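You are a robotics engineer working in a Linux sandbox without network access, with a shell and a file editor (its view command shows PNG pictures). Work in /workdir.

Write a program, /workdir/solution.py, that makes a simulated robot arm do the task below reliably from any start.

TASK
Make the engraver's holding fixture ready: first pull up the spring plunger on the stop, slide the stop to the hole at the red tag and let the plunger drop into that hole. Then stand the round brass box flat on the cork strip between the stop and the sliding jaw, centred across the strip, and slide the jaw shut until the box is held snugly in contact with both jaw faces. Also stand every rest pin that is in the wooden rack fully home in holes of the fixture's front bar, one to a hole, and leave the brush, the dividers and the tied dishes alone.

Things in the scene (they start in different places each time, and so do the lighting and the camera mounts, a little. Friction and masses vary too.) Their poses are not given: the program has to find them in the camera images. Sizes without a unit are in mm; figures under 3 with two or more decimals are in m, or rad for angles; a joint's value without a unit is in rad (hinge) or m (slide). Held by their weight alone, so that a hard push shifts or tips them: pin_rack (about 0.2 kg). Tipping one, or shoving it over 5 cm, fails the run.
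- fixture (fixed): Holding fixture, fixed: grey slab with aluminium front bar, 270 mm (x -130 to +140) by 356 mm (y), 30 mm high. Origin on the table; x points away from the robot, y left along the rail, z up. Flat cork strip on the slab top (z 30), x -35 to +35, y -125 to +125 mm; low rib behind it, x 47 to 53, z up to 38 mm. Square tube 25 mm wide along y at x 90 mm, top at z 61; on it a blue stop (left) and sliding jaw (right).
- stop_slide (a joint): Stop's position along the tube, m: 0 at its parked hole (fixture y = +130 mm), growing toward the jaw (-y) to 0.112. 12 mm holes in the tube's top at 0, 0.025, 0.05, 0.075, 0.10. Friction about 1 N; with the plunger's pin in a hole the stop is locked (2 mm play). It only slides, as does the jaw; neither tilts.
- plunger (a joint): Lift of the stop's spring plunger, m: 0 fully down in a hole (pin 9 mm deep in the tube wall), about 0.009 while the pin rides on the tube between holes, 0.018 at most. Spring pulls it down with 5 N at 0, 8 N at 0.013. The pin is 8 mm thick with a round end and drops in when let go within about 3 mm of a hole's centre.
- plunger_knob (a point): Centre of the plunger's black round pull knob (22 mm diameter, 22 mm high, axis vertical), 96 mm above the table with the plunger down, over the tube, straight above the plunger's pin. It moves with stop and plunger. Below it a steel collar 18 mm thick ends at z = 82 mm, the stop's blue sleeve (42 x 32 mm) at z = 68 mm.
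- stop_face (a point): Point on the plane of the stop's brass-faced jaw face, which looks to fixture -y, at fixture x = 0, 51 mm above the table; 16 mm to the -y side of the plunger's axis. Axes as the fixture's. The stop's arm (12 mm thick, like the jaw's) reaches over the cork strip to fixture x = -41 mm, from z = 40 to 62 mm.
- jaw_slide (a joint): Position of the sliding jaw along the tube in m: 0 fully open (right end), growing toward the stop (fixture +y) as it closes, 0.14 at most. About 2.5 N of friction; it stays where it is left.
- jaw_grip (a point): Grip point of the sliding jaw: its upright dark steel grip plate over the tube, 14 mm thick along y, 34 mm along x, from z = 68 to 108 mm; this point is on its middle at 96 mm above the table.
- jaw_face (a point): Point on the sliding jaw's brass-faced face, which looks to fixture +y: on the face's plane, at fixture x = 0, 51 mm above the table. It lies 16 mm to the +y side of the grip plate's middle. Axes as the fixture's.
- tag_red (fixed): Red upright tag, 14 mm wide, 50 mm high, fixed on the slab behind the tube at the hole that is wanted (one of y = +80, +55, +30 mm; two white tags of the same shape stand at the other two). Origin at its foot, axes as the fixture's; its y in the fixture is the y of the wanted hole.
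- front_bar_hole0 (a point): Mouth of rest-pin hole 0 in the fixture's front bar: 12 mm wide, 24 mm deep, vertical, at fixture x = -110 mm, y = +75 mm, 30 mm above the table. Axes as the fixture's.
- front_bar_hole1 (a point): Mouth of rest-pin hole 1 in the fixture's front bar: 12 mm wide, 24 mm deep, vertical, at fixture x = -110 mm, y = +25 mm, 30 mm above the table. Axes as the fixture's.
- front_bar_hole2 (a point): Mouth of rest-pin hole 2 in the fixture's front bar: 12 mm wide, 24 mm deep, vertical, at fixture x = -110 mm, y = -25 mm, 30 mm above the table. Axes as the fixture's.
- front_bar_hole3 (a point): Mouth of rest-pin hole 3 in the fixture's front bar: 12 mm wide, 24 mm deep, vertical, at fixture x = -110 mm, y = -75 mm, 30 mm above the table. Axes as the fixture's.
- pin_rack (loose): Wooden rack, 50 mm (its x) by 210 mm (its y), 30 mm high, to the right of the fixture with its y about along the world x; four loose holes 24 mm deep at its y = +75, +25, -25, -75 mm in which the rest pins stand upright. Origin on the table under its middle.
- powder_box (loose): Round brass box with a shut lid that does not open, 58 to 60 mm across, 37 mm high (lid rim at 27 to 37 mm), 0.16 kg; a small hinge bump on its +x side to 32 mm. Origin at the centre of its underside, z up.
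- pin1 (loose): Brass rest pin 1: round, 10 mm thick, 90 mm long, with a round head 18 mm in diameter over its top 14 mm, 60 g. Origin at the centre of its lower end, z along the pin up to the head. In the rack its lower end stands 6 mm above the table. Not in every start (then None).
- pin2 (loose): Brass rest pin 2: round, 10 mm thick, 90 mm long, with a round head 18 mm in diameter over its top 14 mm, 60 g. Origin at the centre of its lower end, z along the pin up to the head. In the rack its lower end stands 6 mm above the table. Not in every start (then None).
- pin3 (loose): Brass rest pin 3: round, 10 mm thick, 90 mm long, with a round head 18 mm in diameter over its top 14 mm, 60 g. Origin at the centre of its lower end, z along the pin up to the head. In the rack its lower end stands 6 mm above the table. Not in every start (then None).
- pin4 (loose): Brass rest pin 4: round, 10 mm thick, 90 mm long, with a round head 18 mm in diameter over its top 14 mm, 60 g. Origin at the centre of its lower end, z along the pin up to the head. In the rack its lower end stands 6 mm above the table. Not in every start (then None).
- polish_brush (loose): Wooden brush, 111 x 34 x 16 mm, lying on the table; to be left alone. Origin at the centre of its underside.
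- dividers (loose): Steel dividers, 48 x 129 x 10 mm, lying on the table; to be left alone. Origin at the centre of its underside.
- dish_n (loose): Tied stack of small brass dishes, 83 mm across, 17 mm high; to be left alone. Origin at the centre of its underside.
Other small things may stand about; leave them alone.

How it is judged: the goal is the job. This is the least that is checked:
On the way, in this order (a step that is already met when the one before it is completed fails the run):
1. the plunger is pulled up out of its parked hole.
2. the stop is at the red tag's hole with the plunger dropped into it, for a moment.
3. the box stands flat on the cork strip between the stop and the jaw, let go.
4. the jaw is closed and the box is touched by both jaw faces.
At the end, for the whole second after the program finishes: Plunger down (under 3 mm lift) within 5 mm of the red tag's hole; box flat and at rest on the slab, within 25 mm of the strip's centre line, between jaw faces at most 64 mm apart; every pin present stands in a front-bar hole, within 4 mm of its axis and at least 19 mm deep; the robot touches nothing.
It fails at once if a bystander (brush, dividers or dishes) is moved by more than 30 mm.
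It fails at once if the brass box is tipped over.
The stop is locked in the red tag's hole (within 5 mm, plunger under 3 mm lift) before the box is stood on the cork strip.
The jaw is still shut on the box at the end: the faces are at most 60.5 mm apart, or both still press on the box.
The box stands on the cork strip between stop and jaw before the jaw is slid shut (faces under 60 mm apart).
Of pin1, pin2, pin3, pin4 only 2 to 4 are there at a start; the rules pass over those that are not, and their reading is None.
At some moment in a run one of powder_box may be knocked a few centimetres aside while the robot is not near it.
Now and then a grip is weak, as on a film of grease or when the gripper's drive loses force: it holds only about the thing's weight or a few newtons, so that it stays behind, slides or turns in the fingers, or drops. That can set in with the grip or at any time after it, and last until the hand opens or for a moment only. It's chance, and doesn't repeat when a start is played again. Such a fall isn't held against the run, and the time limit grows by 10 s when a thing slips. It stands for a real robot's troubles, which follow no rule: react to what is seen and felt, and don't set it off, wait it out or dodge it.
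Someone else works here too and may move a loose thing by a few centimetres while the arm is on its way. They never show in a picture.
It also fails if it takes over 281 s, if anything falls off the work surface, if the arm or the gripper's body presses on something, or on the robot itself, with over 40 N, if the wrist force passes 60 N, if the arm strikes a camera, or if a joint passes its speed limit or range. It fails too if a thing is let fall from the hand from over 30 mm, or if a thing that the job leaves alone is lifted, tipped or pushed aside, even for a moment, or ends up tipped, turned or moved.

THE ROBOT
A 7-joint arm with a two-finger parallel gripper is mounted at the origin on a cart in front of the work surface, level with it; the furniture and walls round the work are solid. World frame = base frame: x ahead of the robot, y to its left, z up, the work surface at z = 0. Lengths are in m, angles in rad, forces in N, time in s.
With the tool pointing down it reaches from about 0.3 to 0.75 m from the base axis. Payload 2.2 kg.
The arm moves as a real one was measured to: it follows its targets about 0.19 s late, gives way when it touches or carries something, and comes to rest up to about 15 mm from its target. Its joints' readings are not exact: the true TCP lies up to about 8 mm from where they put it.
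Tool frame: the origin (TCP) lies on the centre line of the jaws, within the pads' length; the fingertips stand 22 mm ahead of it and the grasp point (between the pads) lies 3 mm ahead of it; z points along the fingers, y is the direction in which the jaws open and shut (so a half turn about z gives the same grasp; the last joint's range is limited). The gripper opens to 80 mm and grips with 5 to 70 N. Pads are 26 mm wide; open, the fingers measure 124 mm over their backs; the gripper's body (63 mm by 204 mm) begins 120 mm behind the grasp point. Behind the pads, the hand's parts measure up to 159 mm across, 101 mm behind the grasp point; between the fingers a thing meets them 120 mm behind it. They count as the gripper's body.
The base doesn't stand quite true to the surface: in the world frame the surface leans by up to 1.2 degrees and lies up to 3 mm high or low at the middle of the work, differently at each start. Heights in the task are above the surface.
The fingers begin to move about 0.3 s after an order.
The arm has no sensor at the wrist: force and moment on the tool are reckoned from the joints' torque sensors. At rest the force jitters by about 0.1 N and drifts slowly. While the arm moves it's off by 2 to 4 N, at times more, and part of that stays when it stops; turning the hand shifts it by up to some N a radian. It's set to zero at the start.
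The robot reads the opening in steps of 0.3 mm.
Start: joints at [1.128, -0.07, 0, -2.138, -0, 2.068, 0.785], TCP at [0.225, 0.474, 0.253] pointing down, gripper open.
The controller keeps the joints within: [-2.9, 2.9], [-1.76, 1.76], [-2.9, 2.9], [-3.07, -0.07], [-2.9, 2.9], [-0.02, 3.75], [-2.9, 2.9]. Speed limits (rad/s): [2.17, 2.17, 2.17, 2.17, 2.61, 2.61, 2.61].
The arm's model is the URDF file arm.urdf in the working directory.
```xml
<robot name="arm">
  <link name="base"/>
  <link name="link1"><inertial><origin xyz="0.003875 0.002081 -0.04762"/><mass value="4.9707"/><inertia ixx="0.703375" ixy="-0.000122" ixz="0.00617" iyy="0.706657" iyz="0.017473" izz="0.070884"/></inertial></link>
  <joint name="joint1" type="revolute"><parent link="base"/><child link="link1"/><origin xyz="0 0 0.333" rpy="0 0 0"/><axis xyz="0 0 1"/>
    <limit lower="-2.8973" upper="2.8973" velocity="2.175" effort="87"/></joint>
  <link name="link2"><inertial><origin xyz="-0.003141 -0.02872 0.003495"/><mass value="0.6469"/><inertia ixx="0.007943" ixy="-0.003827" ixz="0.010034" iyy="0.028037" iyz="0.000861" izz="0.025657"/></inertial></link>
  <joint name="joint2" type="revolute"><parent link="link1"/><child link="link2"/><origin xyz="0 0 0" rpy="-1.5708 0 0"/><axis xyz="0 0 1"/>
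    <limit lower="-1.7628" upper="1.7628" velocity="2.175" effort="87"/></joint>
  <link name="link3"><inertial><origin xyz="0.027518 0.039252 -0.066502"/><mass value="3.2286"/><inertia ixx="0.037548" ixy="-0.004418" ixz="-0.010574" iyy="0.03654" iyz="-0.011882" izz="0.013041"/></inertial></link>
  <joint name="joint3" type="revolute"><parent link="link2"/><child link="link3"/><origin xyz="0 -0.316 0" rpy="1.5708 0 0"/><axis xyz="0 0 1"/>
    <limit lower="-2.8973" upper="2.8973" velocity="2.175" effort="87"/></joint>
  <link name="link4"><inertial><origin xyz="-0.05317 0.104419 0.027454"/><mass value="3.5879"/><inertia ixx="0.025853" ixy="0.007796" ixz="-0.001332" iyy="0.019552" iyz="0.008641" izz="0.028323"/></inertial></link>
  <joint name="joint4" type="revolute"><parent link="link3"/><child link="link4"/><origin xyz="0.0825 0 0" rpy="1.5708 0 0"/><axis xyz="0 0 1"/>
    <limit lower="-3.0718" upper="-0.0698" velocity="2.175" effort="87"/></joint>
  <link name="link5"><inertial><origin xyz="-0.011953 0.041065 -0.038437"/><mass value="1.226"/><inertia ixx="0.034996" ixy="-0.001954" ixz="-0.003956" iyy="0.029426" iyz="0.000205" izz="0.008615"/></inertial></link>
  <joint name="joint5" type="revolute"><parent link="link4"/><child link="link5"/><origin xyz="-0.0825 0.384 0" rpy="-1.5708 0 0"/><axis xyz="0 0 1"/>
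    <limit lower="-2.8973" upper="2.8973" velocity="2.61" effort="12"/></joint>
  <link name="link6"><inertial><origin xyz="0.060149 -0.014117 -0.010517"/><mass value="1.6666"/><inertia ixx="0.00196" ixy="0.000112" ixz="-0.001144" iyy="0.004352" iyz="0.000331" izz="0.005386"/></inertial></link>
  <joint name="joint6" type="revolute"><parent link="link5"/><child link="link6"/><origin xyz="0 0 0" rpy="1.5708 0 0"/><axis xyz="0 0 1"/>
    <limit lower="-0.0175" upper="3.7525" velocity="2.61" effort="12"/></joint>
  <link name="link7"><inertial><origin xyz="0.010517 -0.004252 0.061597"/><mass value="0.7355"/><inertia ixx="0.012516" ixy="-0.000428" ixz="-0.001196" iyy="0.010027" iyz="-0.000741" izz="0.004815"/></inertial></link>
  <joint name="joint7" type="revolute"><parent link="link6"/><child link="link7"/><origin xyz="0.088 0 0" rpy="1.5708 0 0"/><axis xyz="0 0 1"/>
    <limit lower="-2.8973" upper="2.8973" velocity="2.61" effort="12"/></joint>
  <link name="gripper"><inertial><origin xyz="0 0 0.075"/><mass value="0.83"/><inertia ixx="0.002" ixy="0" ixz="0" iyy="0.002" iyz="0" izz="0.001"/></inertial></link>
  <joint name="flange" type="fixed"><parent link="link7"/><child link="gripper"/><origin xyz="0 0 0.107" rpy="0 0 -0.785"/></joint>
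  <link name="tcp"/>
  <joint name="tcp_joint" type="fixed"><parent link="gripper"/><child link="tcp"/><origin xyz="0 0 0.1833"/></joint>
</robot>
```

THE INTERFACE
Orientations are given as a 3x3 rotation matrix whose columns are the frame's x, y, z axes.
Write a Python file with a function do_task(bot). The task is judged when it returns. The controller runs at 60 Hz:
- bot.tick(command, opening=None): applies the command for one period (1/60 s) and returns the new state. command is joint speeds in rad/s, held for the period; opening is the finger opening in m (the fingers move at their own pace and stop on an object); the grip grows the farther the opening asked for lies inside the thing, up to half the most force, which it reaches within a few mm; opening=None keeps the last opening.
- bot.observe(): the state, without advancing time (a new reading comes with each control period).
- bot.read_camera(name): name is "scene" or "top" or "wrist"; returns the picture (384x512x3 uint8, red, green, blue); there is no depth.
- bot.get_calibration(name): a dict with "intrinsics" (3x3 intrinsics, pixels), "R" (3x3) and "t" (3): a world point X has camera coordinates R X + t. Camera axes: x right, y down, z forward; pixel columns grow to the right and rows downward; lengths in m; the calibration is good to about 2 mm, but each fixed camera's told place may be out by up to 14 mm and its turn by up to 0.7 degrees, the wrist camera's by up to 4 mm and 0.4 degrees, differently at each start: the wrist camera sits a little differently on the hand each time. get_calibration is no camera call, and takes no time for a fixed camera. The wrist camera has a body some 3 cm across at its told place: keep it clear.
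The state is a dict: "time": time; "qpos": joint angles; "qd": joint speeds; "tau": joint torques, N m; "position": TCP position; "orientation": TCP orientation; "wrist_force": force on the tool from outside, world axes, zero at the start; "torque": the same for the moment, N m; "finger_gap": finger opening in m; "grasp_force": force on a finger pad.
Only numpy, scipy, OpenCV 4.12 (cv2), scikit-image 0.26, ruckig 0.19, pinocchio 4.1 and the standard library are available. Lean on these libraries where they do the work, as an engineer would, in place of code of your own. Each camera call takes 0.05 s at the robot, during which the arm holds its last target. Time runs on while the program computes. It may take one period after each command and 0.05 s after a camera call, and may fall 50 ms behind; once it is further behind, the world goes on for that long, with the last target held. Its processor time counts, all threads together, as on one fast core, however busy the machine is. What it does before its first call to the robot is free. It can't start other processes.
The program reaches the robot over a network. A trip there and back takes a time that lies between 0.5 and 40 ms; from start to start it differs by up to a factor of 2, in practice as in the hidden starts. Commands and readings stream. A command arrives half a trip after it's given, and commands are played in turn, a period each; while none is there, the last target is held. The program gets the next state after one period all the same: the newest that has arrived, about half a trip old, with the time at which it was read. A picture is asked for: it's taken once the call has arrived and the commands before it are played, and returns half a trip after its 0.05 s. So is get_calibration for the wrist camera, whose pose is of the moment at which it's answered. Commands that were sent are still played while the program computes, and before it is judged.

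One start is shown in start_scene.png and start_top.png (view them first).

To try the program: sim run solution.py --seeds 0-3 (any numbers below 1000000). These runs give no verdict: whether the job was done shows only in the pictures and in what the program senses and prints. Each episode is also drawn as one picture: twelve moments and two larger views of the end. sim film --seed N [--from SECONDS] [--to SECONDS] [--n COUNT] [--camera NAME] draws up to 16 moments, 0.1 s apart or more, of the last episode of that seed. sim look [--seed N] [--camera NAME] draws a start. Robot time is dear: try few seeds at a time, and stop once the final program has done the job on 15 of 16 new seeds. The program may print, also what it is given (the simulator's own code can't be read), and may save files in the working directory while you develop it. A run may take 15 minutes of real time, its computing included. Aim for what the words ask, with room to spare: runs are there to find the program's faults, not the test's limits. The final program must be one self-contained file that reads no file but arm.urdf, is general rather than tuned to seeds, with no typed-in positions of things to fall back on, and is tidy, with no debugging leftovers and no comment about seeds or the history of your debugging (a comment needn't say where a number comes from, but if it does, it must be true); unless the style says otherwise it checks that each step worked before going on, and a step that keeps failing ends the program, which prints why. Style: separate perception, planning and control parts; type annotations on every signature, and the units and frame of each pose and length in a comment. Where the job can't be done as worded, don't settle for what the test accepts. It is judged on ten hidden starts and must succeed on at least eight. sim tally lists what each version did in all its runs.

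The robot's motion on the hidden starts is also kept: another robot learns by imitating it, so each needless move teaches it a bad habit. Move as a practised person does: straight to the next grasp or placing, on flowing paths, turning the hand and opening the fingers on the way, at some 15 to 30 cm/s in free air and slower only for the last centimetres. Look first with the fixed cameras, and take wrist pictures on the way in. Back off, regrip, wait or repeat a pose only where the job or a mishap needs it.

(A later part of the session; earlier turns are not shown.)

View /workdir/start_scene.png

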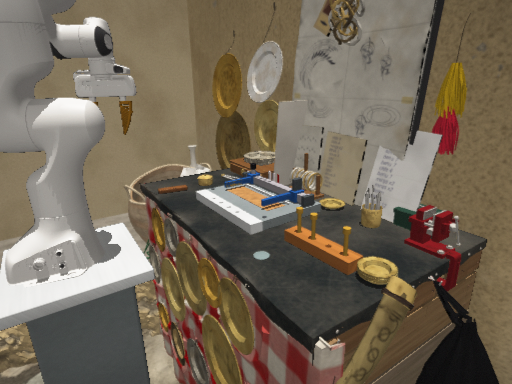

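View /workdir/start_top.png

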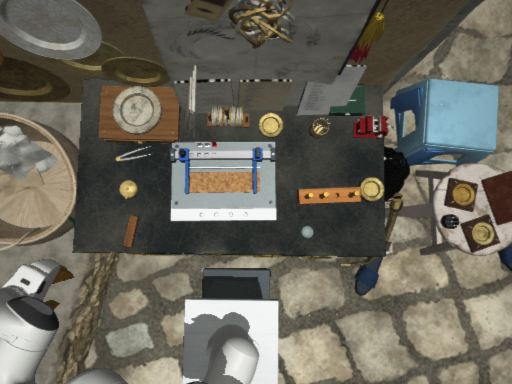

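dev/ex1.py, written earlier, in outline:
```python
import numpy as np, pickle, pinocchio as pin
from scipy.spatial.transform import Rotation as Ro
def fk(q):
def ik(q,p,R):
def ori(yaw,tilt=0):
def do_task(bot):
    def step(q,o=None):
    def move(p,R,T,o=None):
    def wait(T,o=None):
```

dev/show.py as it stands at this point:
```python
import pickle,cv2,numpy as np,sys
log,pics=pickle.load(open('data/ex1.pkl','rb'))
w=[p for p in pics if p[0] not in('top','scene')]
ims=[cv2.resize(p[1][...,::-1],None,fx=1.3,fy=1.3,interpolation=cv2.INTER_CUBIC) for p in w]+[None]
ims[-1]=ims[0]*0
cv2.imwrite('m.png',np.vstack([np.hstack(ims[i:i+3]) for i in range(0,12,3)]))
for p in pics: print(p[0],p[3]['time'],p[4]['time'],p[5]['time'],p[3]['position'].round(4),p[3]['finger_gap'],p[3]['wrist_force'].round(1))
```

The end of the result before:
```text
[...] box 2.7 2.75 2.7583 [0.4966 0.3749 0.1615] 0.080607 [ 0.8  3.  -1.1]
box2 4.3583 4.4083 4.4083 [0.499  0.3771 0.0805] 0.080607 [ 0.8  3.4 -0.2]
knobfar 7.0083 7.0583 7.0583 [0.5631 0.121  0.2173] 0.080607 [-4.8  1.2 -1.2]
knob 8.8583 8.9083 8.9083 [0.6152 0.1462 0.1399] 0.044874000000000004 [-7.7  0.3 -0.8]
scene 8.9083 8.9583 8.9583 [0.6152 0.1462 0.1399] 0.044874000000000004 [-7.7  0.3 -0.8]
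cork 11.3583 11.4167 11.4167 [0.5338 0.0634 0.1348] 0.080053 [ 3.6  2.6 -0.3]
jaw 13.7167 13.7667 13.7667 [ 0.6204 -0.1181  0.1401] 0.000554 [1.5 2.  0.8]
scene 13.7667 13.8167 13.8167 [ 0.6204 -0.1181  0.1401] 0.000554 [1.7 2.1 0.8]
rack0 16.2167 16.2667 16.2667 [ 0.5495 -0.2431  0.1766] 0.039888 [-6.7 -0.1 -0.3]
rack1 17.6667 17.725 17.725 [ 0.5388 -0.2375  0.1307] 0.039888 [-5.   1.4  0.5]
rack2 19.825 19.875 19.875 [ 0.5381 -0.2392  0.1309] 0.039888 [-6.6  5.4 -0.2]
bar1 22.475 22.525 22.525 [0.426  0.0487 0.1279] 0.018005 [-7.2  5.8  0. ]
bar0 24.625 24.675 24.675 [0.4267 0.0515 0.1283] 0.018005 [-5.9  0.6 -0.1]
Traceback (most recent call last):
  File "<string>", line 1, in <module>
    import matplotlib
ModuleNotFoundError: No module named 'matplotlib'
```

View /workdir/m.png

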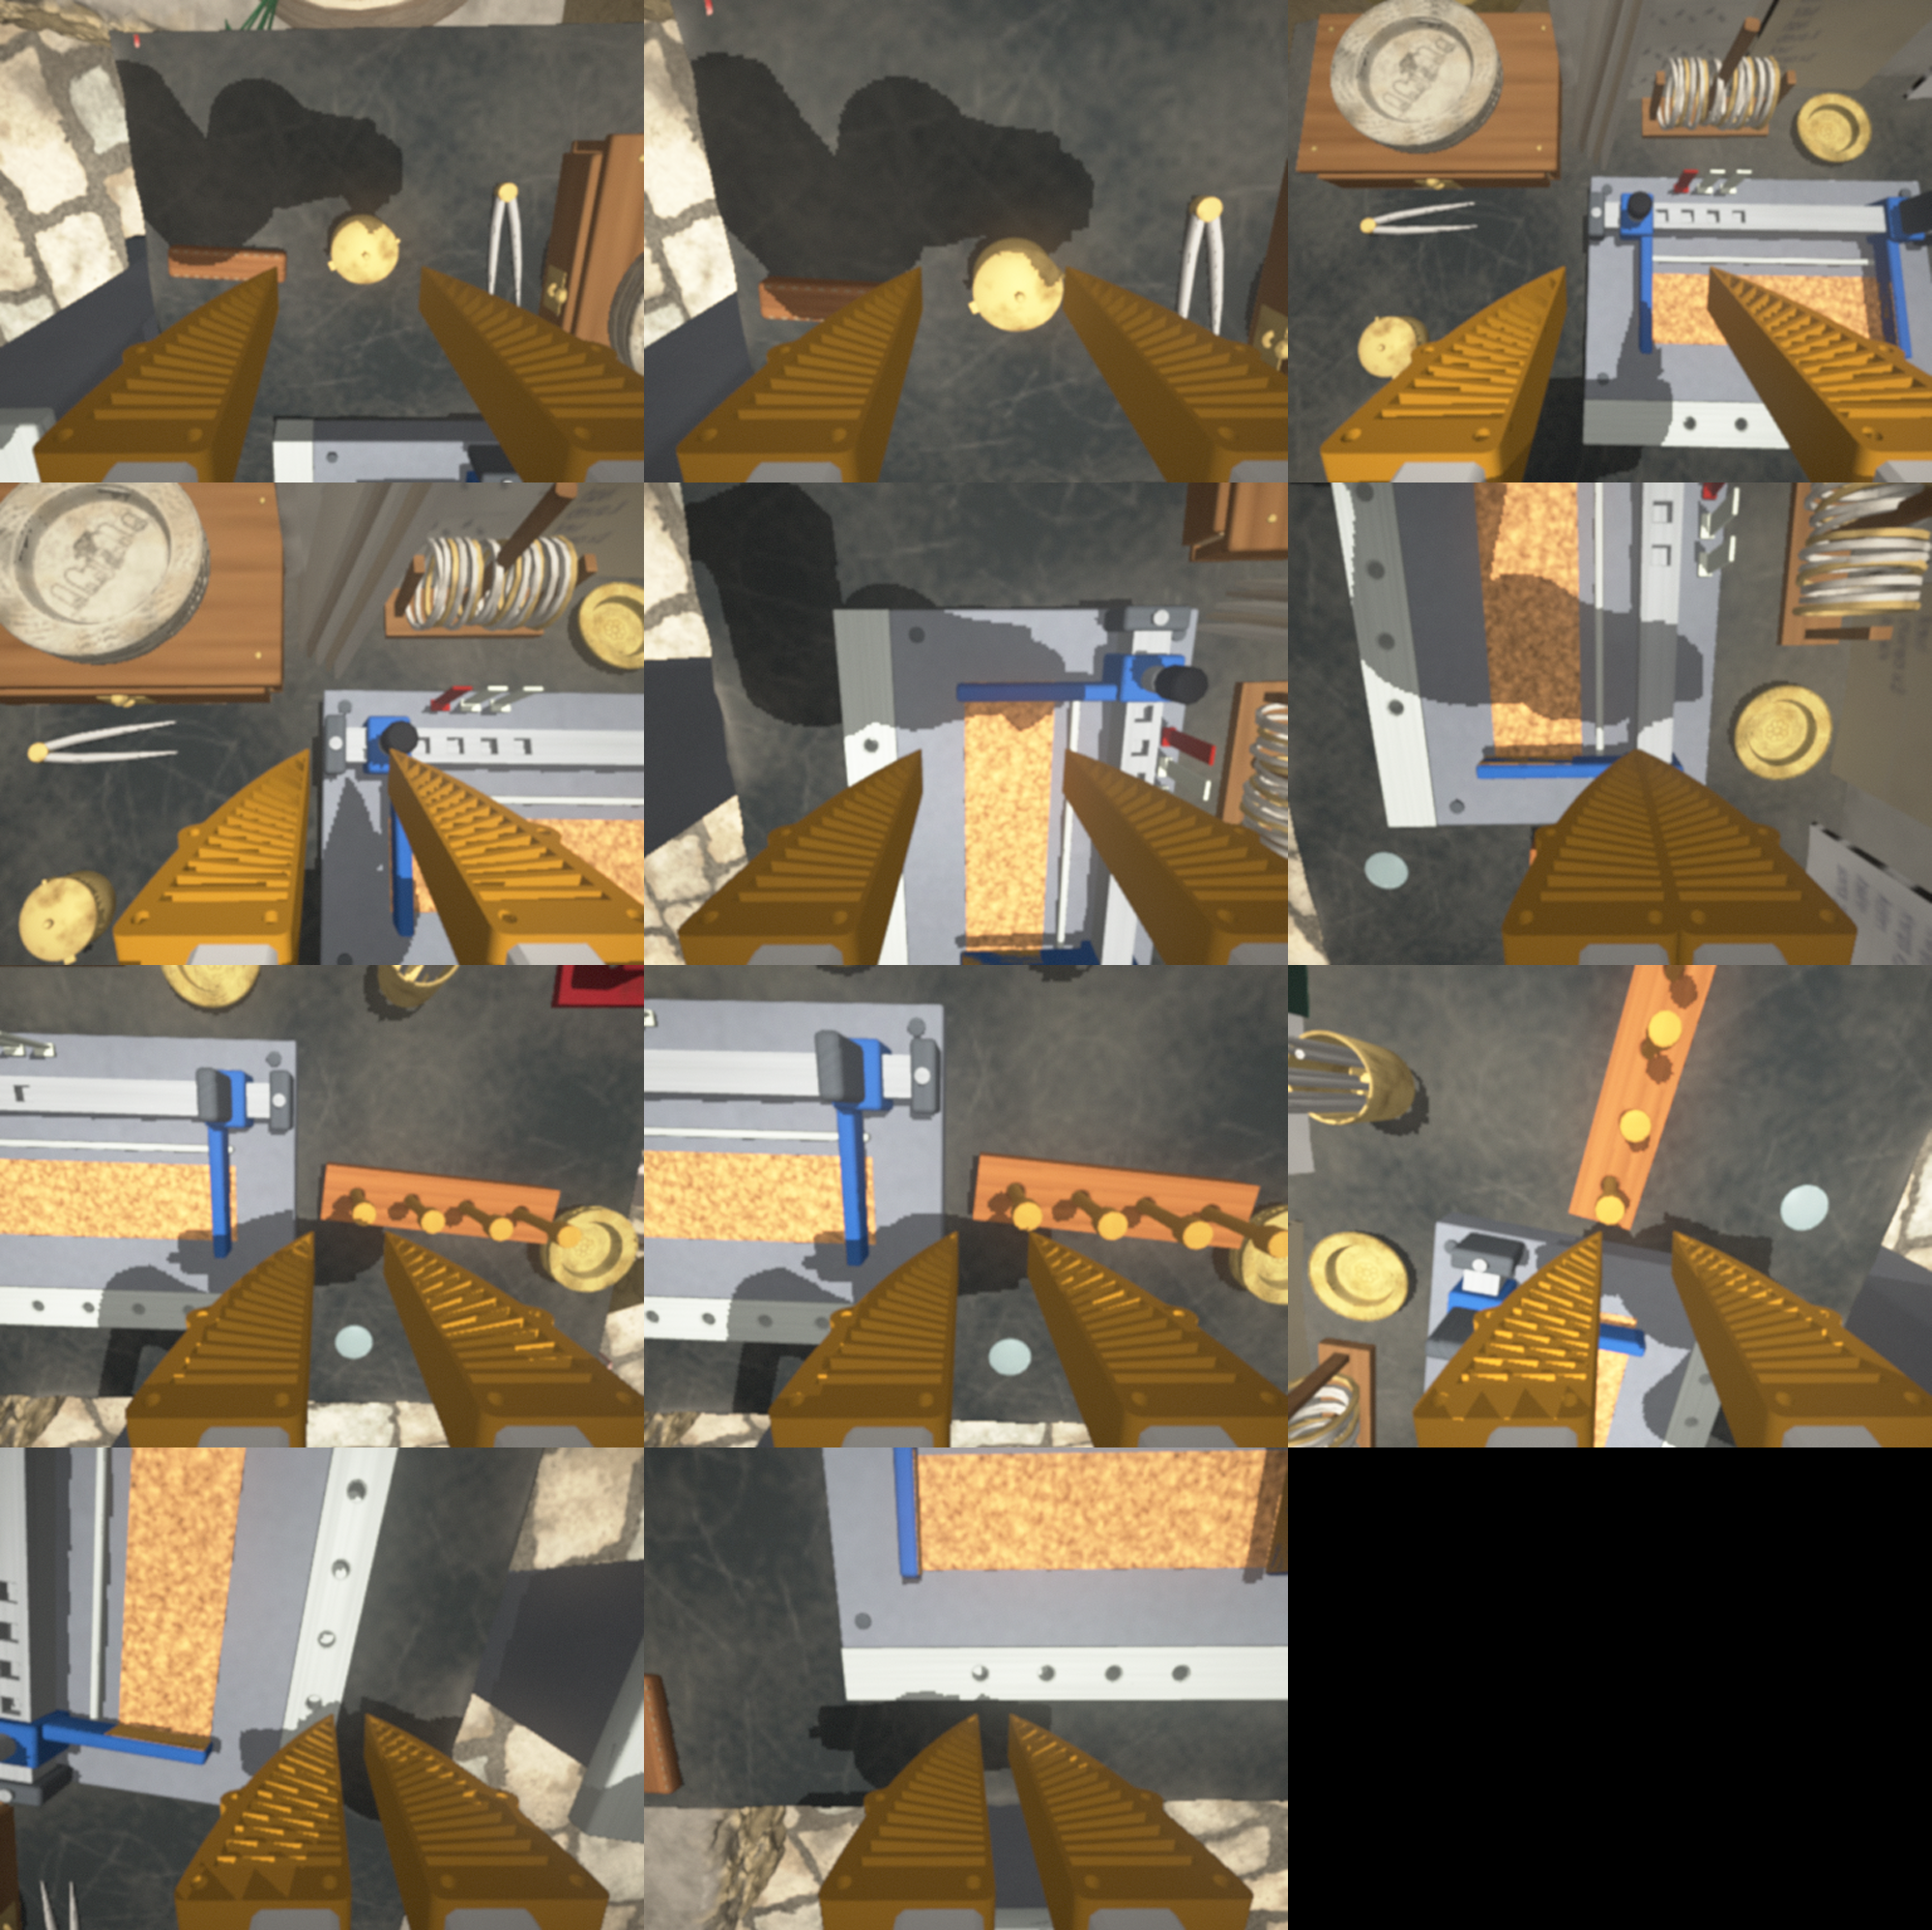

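```bash
cd /workdir; cat > dev/plot.py <<'E'
import cv2,numpy as np
COL=[(255,0,0),(0,160,0),(0,0,255),(0,150,200),(200,0,200),(160,160,0),(0,0,0)]
def plot(rows,path,W=1800,H=230):
    out=[]
    for name,t,Y in rows:
        Y=np.asarray(Y,float); Y=Y[:,None] if Y.ndim==1 else Y; t=np.asarray(t)
        im=np.full((H,W,3),255,'u1'); lo,hi=np.nanmin(Y),np.nanmax(Y); hi+=1e-9
        fx=lambda x:(x-t[0])/(t[-1]-t[0])*(W-70)+60; fy=lambda y:H-15-(y-lo)/(hi-lo)*(H-30)
        def ticks(a,b,n):
            s=10**np.floor(np.log10((b-a)/n)); s*=[k for k in(1,2,5,10) if k*s>=(b-a)/n][0]; return np.arange(np.ceil(a/s)*s,b,s)
        for y in ticks(lo,hi,8): cv2.line(im,(60,int(fy(y))),(W,int(fy(y))),(220,)*3); cv2.putText(im,'%.4g'%round(y,8),(2,int(fy(y))+4),0,.4,(0,0,0))
        for x in ticks(t[0],t[-1],40): cv2.line(im,(int(fx(x)),0),(int(fx(x)),H),(220,)*3); cv2.putText(im,'%.4g'%x,(int(fx(x)),H-2),0,.4,(0,0,0))
        for k in range(Y.shape[1]): cv2.polylines(im,[(np.c_[fx(t),fy(Y[:,k])]*8).astype('i4')],False,COL[k%7],1,cv2.LINE_AA,3)
        cv2.putText(im,name,(70,14),0,.5,(0,0,0)); out.append(im)
    cv2.imwrite(path,np.vstack(out))
E
cat > dev/an1.py <<'E'
import sys; sys.path.insert(0,'dev')
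from plot import *; from ex1 import *
np.set_printoptions(precision=4,suppress=True,linewidth=150)
log,pics=pickle.load(open('data/ex1.pkl','rb'))
t=np.array([s['time'] for q,s in log]); QT=np.array([q for q,s in log]); G=lambda k:np.array([s[k] for q,s in log])
Q=G('qpos'); PT=np.array([fk(q)[0] for q in QT]); P=G('position')
g=np.array([pin.computeGeneralizedGravity(m,D,q).copy() for q in Q])
k=t>24.7
plot([('qt-q',t,QT-Q),('pt-p',t,1e3*(PT-P)),('F',t,G('wrist_force')),('tau-g',t,G('tau')-g),('p small',t[k],1e3*np.c_[P[k]-PT[k][0],PT[k]-PT[k][0]]),('qt-q small',t[k],(QT-Q)[k]),('q small',t[k],(Q-Q[k][0])[k]),('F',t[k],G('wrist_force')[k])],'m.png')
print(Q[k][:8])
E
python dev/an1.py
```

View /workdir/m.png

```text
[[ 0.1487 -0.1469 -0.0322 -2.5776  0.0036  2.4077  0.9154]
 [ 0.1487 -0.1469 -0.0322 -2.5776  0.0036  2.4077  0.9154]
 [ 0.1487 -0.1469 -0.0322 -2.5776  0.0036  2.4077  0.9154]
 [ 0.1487 -0.1469 -0.0322 -2.5776  0.0036  2.4077  0.9153]
 [ 0.1487 -0.1469 -0.0322 -2.5776  0.0036  2.4077  0.9153]
 [ 0.1487 -0.1469 -0.0322 -2.5776  0.0036  2.4077  0.9153]
 [ 0.1487 -0.1469 -0.0322 -2.5776  0.0036  2.4077  0.9153]
 [ 0.1487 -0.1469 -0.0322 -2.5776  0.0036  2.4077  0.9152]]
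```

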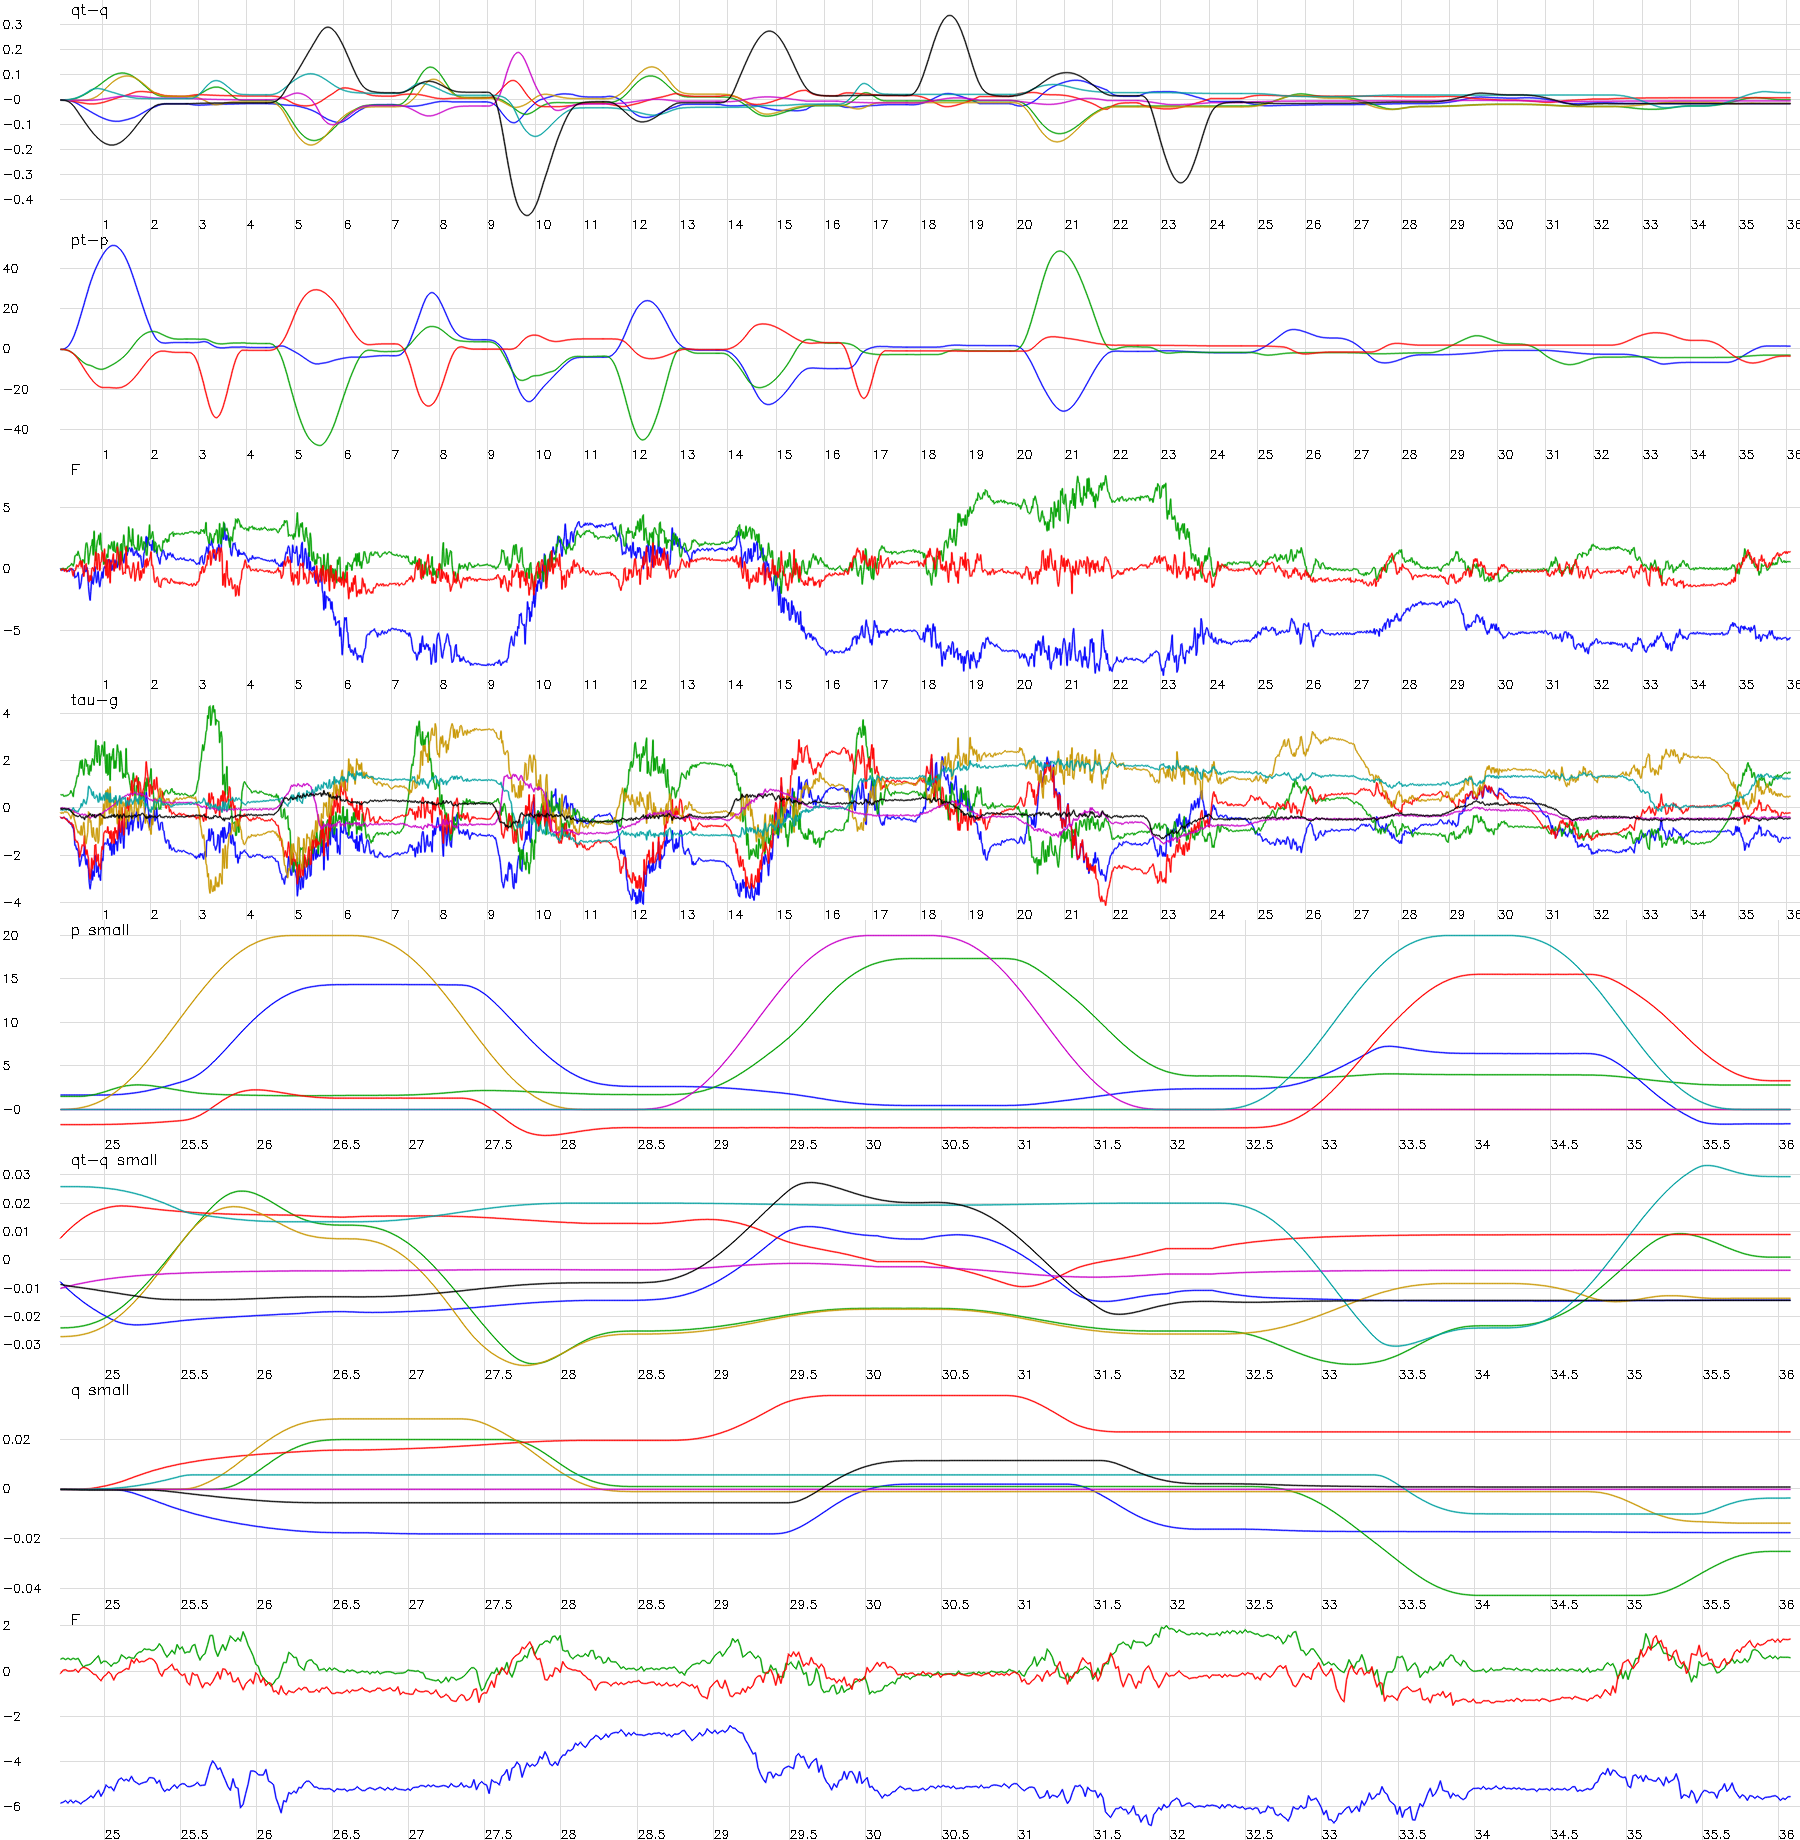

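```bash
cd /workdir; cat > dev/id.py <<'E'
import sys; sys.path.insert(0,'dev')
from plot import *; from ex1 import *
from scipy.signal import savgol_filter as sg
np.set_printoptions(precision=3,suppress=True,linewidth=150)
log,pics=pickle.load(open('data/ex1.pkl','rb'))
t0=np.array([s['time'] for q,s in log]); QT0=np.array([q for q,s in log]); G=lambda k:np.array([s[k] for q,s in log])
print(np.unique(np.diff(t0).round(4),return_counts=True))
t=np.arange(t0[0],t0[-1],1/60); I=lambda A,tt:np.stack([np.interp(tt,t0,a) for a in A.T],1)
Q=I(G('qpos'),t); V=sg(Q,7,3,1,1/60,axis=0); A=sg(Q,9,3,2,1/60,axis=0)
print('qd noise',(I(G('qd'),t)-V).std(0))
Js=[pin.computeFrameJacobian(m,D,q,F,pin.LOCAL_WORLD_ALIGNED).copy() for q in Q]
dyn=np.array([pin.rnea(m,D,q,v,a).copy()-pin.computeGeneralizedGravity(m,D,q) for q,v,a in zip(Q,V,A)])
for off in (0,0.0763,0.1833):
 for delay in np.arange(0,0.12,0.015):
  E=I(QT0,t-delay)-Q; rows=[];b=[];jj=[]
  for i in range(len(t)):
    J=Js[i].copy(); r=-off*fk(Q[i])[1][:,2]; J[:3]-=pin.skew(r)@J[3:]
    Jv=J[:3].T@J[:3]; Jw=J[3:].T@J[3:]
    X=np.c_[np.diag(E[i]),Jv@E[i],Jw@E[i],-np.diag(V[i]),-Jv@V[i],-Jw@V[i],-np.diag(np.sign(V[i])),np.eye(7),-np.diag(A[i]),-dyn[i]]
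    for j in range(7):
        if abs(V[i,j])>0.01: rows.append(X[j]); jj.append(j)
  X=np.array(rows); jj=np.array(jj)
  # scale fixed by the nominal joint gains
  Kq=np.array([40,30,50,25,35,25,10.])
  x,*_=np.linalg.lstsq(X[:,7:],-X[:,:7]@Kq,rcond=None); r=X[:,7:]@x+X[:,:7]@Kq
  print(off,round(delay,3),'rms',r.std().round(4),'Kx',x[:2],'Kd',x[2:9],x[9:11],'fr',x[11:18],'b',x[18:25],'arm',x[25:32],x[32:])
E
python dev/id.py
```

```text
(array([0.017, 0.017, 0.067, 0.067, 0.075, 0.117, 0.117]), array([ 703, 1403,    1,    5,    3,    1,    1]))
qd noise [0.002 0.002 0.002 0.002 0.002 0.002 0.002]
0 0.0 rms 0.1655 Kx [51.046  1.062] Kd [8.325 7.461 8.988 6.757 6.395 4.257 1.943] [2.568 0.212] fr [0.517 0.519 0.609 0.459 0.686 0.644 0.172] b [ 0.115  0.207 -0.122  0.122  0.025  0.04  -0.031] arm [0.659 0.815 0.678 0.662 0.418 0.291 0.141] [0.106]
0 0.015 rms 0.1582 Kx [52.706  1.207] Kd [7.791 7.125 8.442 6.466 5.971 3.912 1.805] [2.003 0.225] fr [0.515 0.509 0.606 0.453 0.678 0.645 0.167] b [ 0.115  0.205 -0.122  0.125  0.026  0.04  -0.031] arm [0.56  0.728 0.549 0.575 0.336 0.238 0.112] [0.099]
0 0.03 rms 0.1529 Kx [52.932  1.314] Kd [7.248 6.778 7.853 6.164 5.53  3.566 1.664] [1.204 0.227] fr [0.512 0.499 0.603 0.444 0.671 0.645 0.163] b [ 0.116  0.203 -0.123  0.128  0.026  0.041 -0.031] arm [0.466 0.644 0.425 0.491 0.259 0.188 0.085] [0.089]
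0 0.045 rms 0.1493 Kx [51.928  1.36 ] Kd [6.696 6.418 7.226 5.852 5.075 3.218 1.522] [0.261 0.215] fr [0.508 0.489 0.601 0.434 0.664 0.642 0.16 ] b [ 0.116  0.2   -0.124  0.131  0.027  0.041 -0.031] arm [0.377 0.563 0.308 0.409 0.186 0.142 0.059] [0.077]
0 0.06 rms 0.1472 Kx [50.024  1.331] Kd [6.133 6.044 6.567 5.53  4.605 2.869 1.378] [-0.73   0.191] fr [0.505 0.479 0.598 0.423 0.657 0.638 0.156] b [ 0.117  0.197 -0.125  0.135  0.028  0.04  -0.031] arm [0.292 0.484 0.198 0.331 0.118 0.099 0.035] [0.066]
0 0.075 rms 0.1461 Kx [47.585  1.231] Kd [5.558 5.658 5.88  5.199 4.119 2.518 1.232] [-1.695  0.157] fr [0.502 0.469 0.596 0.411 0.649 0.633 0.153] b [ 0.117  0.194 -0.127  0.139  0.029  0.04  -0.031] arm [0.213 0.405 0.098 0.257 0.056 0.061 0.014] [0.057]
0 0.09 rms 0.1459 Kx [44.98   1.085] Kd [4.972 5.259 5.168 4.859 3.618 2.163 1.084] [-2.581  0.121] fr [0.499 0.459 0.593 0.4   0.642 0.627 0.15 ] b [ 0.117  0.192 -0.129  0.143  0.031  0.038 -0.031] arm [ 0.14   0.328  0.007  0.188 -0.001  0.027 -0.005] [0.052]
0 0.105 rms 0.1462 Kx [42.348  0.923] Kd [4.375 4.851 4.437 4.511 3.103 1.804 0.935] [-3.377  0.088] fr [0.497 0.45  0.59  0.39  0.634 0.622 0.148] b [ 0.117  0.189 -0.131  0.146  0.033  0.037 -0.032] arm [ 0.073  0.252 -0.073  0.124 -0.051 -0.003 -0.021] [0.05]
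0.0763 0.0 rms 0.1494 Kx [88.076  1.979] Kd [8.48  7.648 9.094 6.788 6.295 4.089 1.942] [8.013 0.395] fr [0.543 0.594 0.621 0.506 0.71  0.656 0.184] b [ 0.115  0.218 -0.107  0.118  0.006  0.036 -0.03 ] arm [0.664 0.748 0.66  0.66  0.412 0.28  0.149] [0.265]
0.0763 0.015 rms 0.1401 Kx [95.316  2.351] Kd [7.943 7.335 8.54  6.506 5.862 3.722 1.803] [7.768 0.436] fr [0.542 0.59  0.619 0.507 0.704 0.662 0.182] b [ 0.116  0.218 -0.106  0.12   0.006  0.038 -0.03 ] arm [0.565 0.66  0.527 0.572 0.331 0.227 0.12 ] [0.262]
0.0763 0.03 rms 0.1334 Kx [99.308  2.668] Kd [7.403 7.007 7.936 6.214 5.417 3.357 1.662] [6.868 0.457] fr [0.539 0.584 0.618 0.503 0.699 0.667 0.181] b [ 0.117  0.216 -0.107  0.124  0.006  0.04  -0.029] arm [0.471 0.58  0.399 0.485 0.255 0.178 0.092] [0.247]
0.0763 0.045 rms 0.1292 Kx [99.875  2.87 ] Kd [6.857 6.662 7.289 5.91  4.961 2.997 1.519] [5.44 0.45] fr [0.534 0.574 0.616 0.495 0.692 0.669 0.179] b [ 0.118  0.213 -0.107  0.129  0.005  0.041 -0.029] arm [0.383 0.506 0.278 0.399 0.184 0.132 0.064] [0.222]
0.0763 0.06 rms 0.1274 Kx [97.448  2.911] Kd [6.302 6.297 6.606 5.593 4.496 2.643 1.375] [3.689 0.413] fr [0.528 0.561 0.614 0.482 0.685 0.667 0.176] b [ 0.119  0.21  -0.109  0.134  0.006  0.042 -0.029] arm [0.299 0.434 0.165 0.317 0.118 0.091 0.037] [0.193]
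0.0763 0.075 rms 0.1272 Kx [92.886  2.786] Kd [5.735 5.911 5.896 5.263 4.018 2.295 1.23 ] [1.834 0.352] fr [0.523 0.547 0.612 0.467 0.676 0.661 0.173] b [ 0.119  0.205 -0.111  0.14   0.007  0.041 -0.03 ] arm [0.221 0.364 0.063 0.24  0.056 0.053 0.013] [0.164]
0.0763 0.09 rms 0.1282 Kx [87.271  2.54 ] Kd [5.153 5.509 5.167 4.923 3.525 1.948 1.083] [0.057 0.281] fr [0.517 0.532 0.609 0.452 0.667 0.654 0.169] b [ 0.12   0.201 -0.114  0.146  0.008  0.04  -0.03 ] arm [ 0.149  0.294 -0.027  0.168  0.     0.021 -0.008] [0.14]
0.0763 0.105 rms 0.1299 Kx [81.259  2.237] Kd [4.559 5.092 4.424 4.572 3.018 1.599 0.935] [-1.563  0.211] fr [0.513 0.517 0.605 0.436 0.658 0.646 0.165] b [ 0.12   0.196 -0.117  0.15   0.011  0.039 -0.031] arm [ 0.082  0.224 -0.107  0.102 -0.05  -0.008 -0.025] [0.122]
0.1833 0.0 rms 0.1418 Kx [128.863   2.982] Kd [8.508 8.063 9.12  6.673 6.171 4.044 1.94 ] [14.482  0.594] fr [0.592 0.711 0.622 0.524 0.759 0.644 0.197] b [ 0.105  0.247 -0.105  0.124 -0.031  0.013 -0.029] arm [0.668 0.73  0.649 0.606 0.406 0.271 0.158] [0.434]
0.1833 0.015 rms 0.1291 Kx [153.486   3.806] Kd [7.93  7.828 8.563 6.393 5.721 3.652 1.8  ] [16.418  0.707] fr [0.603 0.736 0.62  0.543 0.757 0.656 0.201] b [ 0.104  0.255 -0.104  0.125 -0.032  0.014 -0.028] arm [0.564 0.628 0.516 0.515 0.325 0.215 0.13 ] [0.477]
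0.1833 0.03 rms 0.1191 Kx [173.248   4.595] Kd [7.357 7.577 7.945 6.108 5.262 3.258 1.657] [16.96   0.787] fr [0.608 0.753 0.619 0.555 0.755 0.667 0.206] b [ 0.105  0.261 -0.103  0.128 -0.032  0.015 -0.027] arm [0.466 0.54  0.386 0.424 0.251 0.163 0.101] [0.487]
0.1833 0.045 rms 0.113 Kx [184.132   5.16 ] Kd [6.794 7.289 7.27  5.812 4.801 2.872 1.514] [15.811  0.808] fr [0.608 0.756 0.618 0.558 0.75  0.675 0.208] b [ 0.106  0.262 -0.103  0.134 -0.033  0.016 -0.027] arm [0.375 0.464 0.262 0.336 0.182 0.117 0.071] [0.463]
0.1833 0.06 rms 0.111 Kx [184.162   5.335] Kd [6.238 6.948 6.555 5.503 4.34  2.504 1.371] [13.143  0.754] fr [0.601 0.743 0.617 0.548 0.741 0.677 0.207] b [ 0.107  0.257 -0.104  0.142 -0.033  0.017 -0.027] arm [0.291 0.398 0.148 0.253 0.117 0.076 0.041] [0.411]
0.1833 0.075 rms 0.1124 Kx [174.731   5.086] Kd [5.683 6.552 5.82  5.177 3.875 2.157 1.228] [9.573 0.639] fr [0.589 0.717 0.615 0.529 0.729 0.672 0.202] b [ 0.109  0.249 -0.107  0.151 -0.031  0.018 -0.028] arm [0.213 0.335 0.046 0.177 0.057 0.04  0.013] [0.344]
0.1833 0.09 rms 0.1157 Kx [159.776   4.542] Kd [5.118 6.113 5.075 4.837 3.397 1.821 1.085] [5.843 0.497] fr [0.577 0.683 0.612 0.505 0.715 0.662 0.194] b [ 0.11   0.239 -0.111  0.158 -0.029  0.018 -0.029] arm [ 0.142  0.271 -0.042  0.11   0.001  0.01  -0.011] [0.279]
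0.1833 0.105 rms 0.1197 Kx [142.873   3.881] Kd [4.541 5.649 4.33  4.484 2.904 1.488 0.94 ] [2.426 0.359] fr [0.564 0.648 0.608 0.479 0.701 0.651 0.185] b [ 0.111  0.229 -0.115  0.165 -0.025  0.018 -0.03 ] arm [ 0.077  0.206 -0.117  0.05  -0.049 -0.016 -0.03 ] [0.226]
```

```bash
cd /workdir; cat > dev/id2.py <<'E'
import sys; sys.path.insert(0,'dev')
from plot import *; from ex1 import *
np.set_printoptions(precision=3,suppress=True,linewidth=170)
log,pics=pickle.load(open('data/ex1.pkl','rb'))
t0=np.array([s['time'] for q,s in log]); QT0=np.array([q for q,s in log]); G=lambda k:np.array([s[k] for q,s in log])
h=1/180; t=np.arange(t0[0],t0[-1],h); I=lambda A,tt:np.stack([np.interp(tt,t0,a) for a in A.T],-1)
Q=I(G('qpos'),t); V=np.gradient(Q,h,axis=0)
Js=np.array([pin.computeFrameJacobian(m,D,q,F,pin.LOCAL_WORLD_ALIGNED).copy() for q in Q])
Z=np.array([fk(q)[1][:,2] for q in Q]); Ms=np.array([pin.crba(m,D,q).copy() for q in Q]); Ms=np.triu(Ms)+np.triu(Ms,1).transpose(0,2,1)
C=np.array([pin.nonLinearEffects(m,D,q,v).copy()-pin.computeGeneralizedGravity(m,D,q) for q,v in zip(Q,V)])
names=dict(Kq=[40,30,50,25,35,25,10],Kx=[400,15],Kd=[4,6,5,5,3,2,1],Kxd=[37,2],fr=[.6,.9,.6,.7,.8,.7,.25],b=[.1,.2,-.1,.1,0,0,0],arm=[.1]*7,delay=[.07],off=[.18],lp=[0.02])
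x0=np.concatenate([np.array(v,float) for v in names.values()]); sl={};i=0
for k,v in names.items(): sl[k]=slice(i,i+len(v)); i+=len(v)
def sim(X):
    n=len(X); p={k:X[:,s] for k,s in sl.items()}; q=np.tile(Q[0],(n,1)); v=q*0; f=q*0; out=[]; T=I(QT0,t[None]-p['delay']); e=np.eye(7); qf=T[:,0].copy()
    for i in range(len(t)):
        if i%3==0:
            J=Js[i]; Jv=J[:3]+p['off'][:,:,None]*(pin.skew(Z[i])@J[3:]); A=Jv.transpose(0,2,1)@Jv; B=J[3:].T@J[3:]
            K=e*p['Kq'][:,None]+A*p['Kx'][:,:1,None]+B*p['Kx'][:,1:,None]; Kd=e*p['Kd'][:,None]+A*p['Kxd'][:,:1,None]+B*p['Kxd'][:,1:,None]
            M=Ms[i]+e*p['arm'][:,None]; W=np.linalg.inv(M+h*Kd)*h
        qf+=(T[:,i]-qf)*h/(h+abs(p['lp']))
        tau=np.einsum('nij,nj->ni',K,qf-q)-np.einsum('nij,nj->ni',Kd,v)-C[i]+p['b']
        v=v+np.einsum('nij,nj->ni',W,tau+f)
        for it in range(2):
          for j in range(7):
            fn=np.clip(f[:,j]-v[:,j]/W[:,j,j],-p['fr'][:,j],p['fr'][:,j]); v+=W[:,:,j]*(fn-f[:,j])[:,None]; f[:,j]=fn
        out.append(q.copy()); q=q+h*v
    return (np.array(out)-Q[:,None])[::3].transpose(1,0,2)
x=x0.copy(); sc=np.maximum(abs(x0),0.05); sc[sl['b']]=.3
for it in range(9):
    R=sim(np.vstack([x,x+np.diag(sc*.01)])).reshape(len(x)+1,-1); Jm=(R[1:]-R[0]).T/.01
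    H=Jm.T@Jm; g=Jm.T@R[0]
    c=[x-sc*np.linalg.solve(H+l*np.eye(len(x)),g) for l in (1e-5,1e-4,1e-3,1e-2,.1,1)]
    r=sim(np.array(c)); k=np.nanargmin((r**2).mean((1,2))); x=c[k]; print(it,R[0].std(),r[k].std())
for k_,s in sl.items(): print(k_,x[s])
plot([('res',t[::3],r[k])],'m.png',H=500)
E
time python dev/id2.py
```

```text
0 0.004777637233598812 0.0014861592284658193
1 0.0014861592284658193 0.0012682580301961247
2 0.0012682580301961247 0.0012128294052069653
3 0.0012128294052069653 0.0012088165574384781
4 0.0012088165574384781 0.0012086183559622472
5 0.0012086183559622472 0.0012084328567686475
6 0.0012084328567686475 0.0012083009766008439
7 0.0012083009766008439 0.0012083392732511957
8 0.0012083392732511957 0.0012082794178103766
Kq [48.836 39.997 60.28  22.697 44.943 27.485  5.589]
Kx [480.581  13.902]
Kd [6.273 9.706 6.659 4.845 4.508 1.765 0.713]
Kxd [35.755  1.561]
fr [0.869 1.199 0.725 0.858 1.058 0.87  0.257]
b [ 0.118  0.494 -0.106  0.081 -0.084  0.025 -0.016]
arm [ 0.087  0.109  0.12   0.045 -0.029 -0.    -0.004]
delay [0.063]
off [0.184]
lp [0.017]
/workdir/dev/id2.py:26: RuntimeWarning: overflow encountered in divide
  fn=np.clip(f[:,j]-v[:,j]/W[:,j,j],-p['fr'][:,j],p['fr'][:,j]); v+=W[:,:,j]*(fn-f[:,j])[:,None]; f[:,j]=fn
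/workdir/dev/id2.py:34: RuntimeWarning: overflow encountered in square
  r=sim(np.array(c)); k=np.nanargmin((r**2).mean((1,2))); x=c[k]; print(it,R[0].std(),r[k].std())
/workdir/dev/id2.py:23: RuntimeWarning: overflow encountered in add
  v=v+np.einsum('nij,nj->ni',W,tau+f)
numpy/_core/_methods.py:134: RuntimeWarning: overflow encountered in reduce
  ret = umr_sum(arr, axis, dtype, out, keepdims, where=where)

real	0m26.579s
user	0m28.587s
sys	0m1.131s
```

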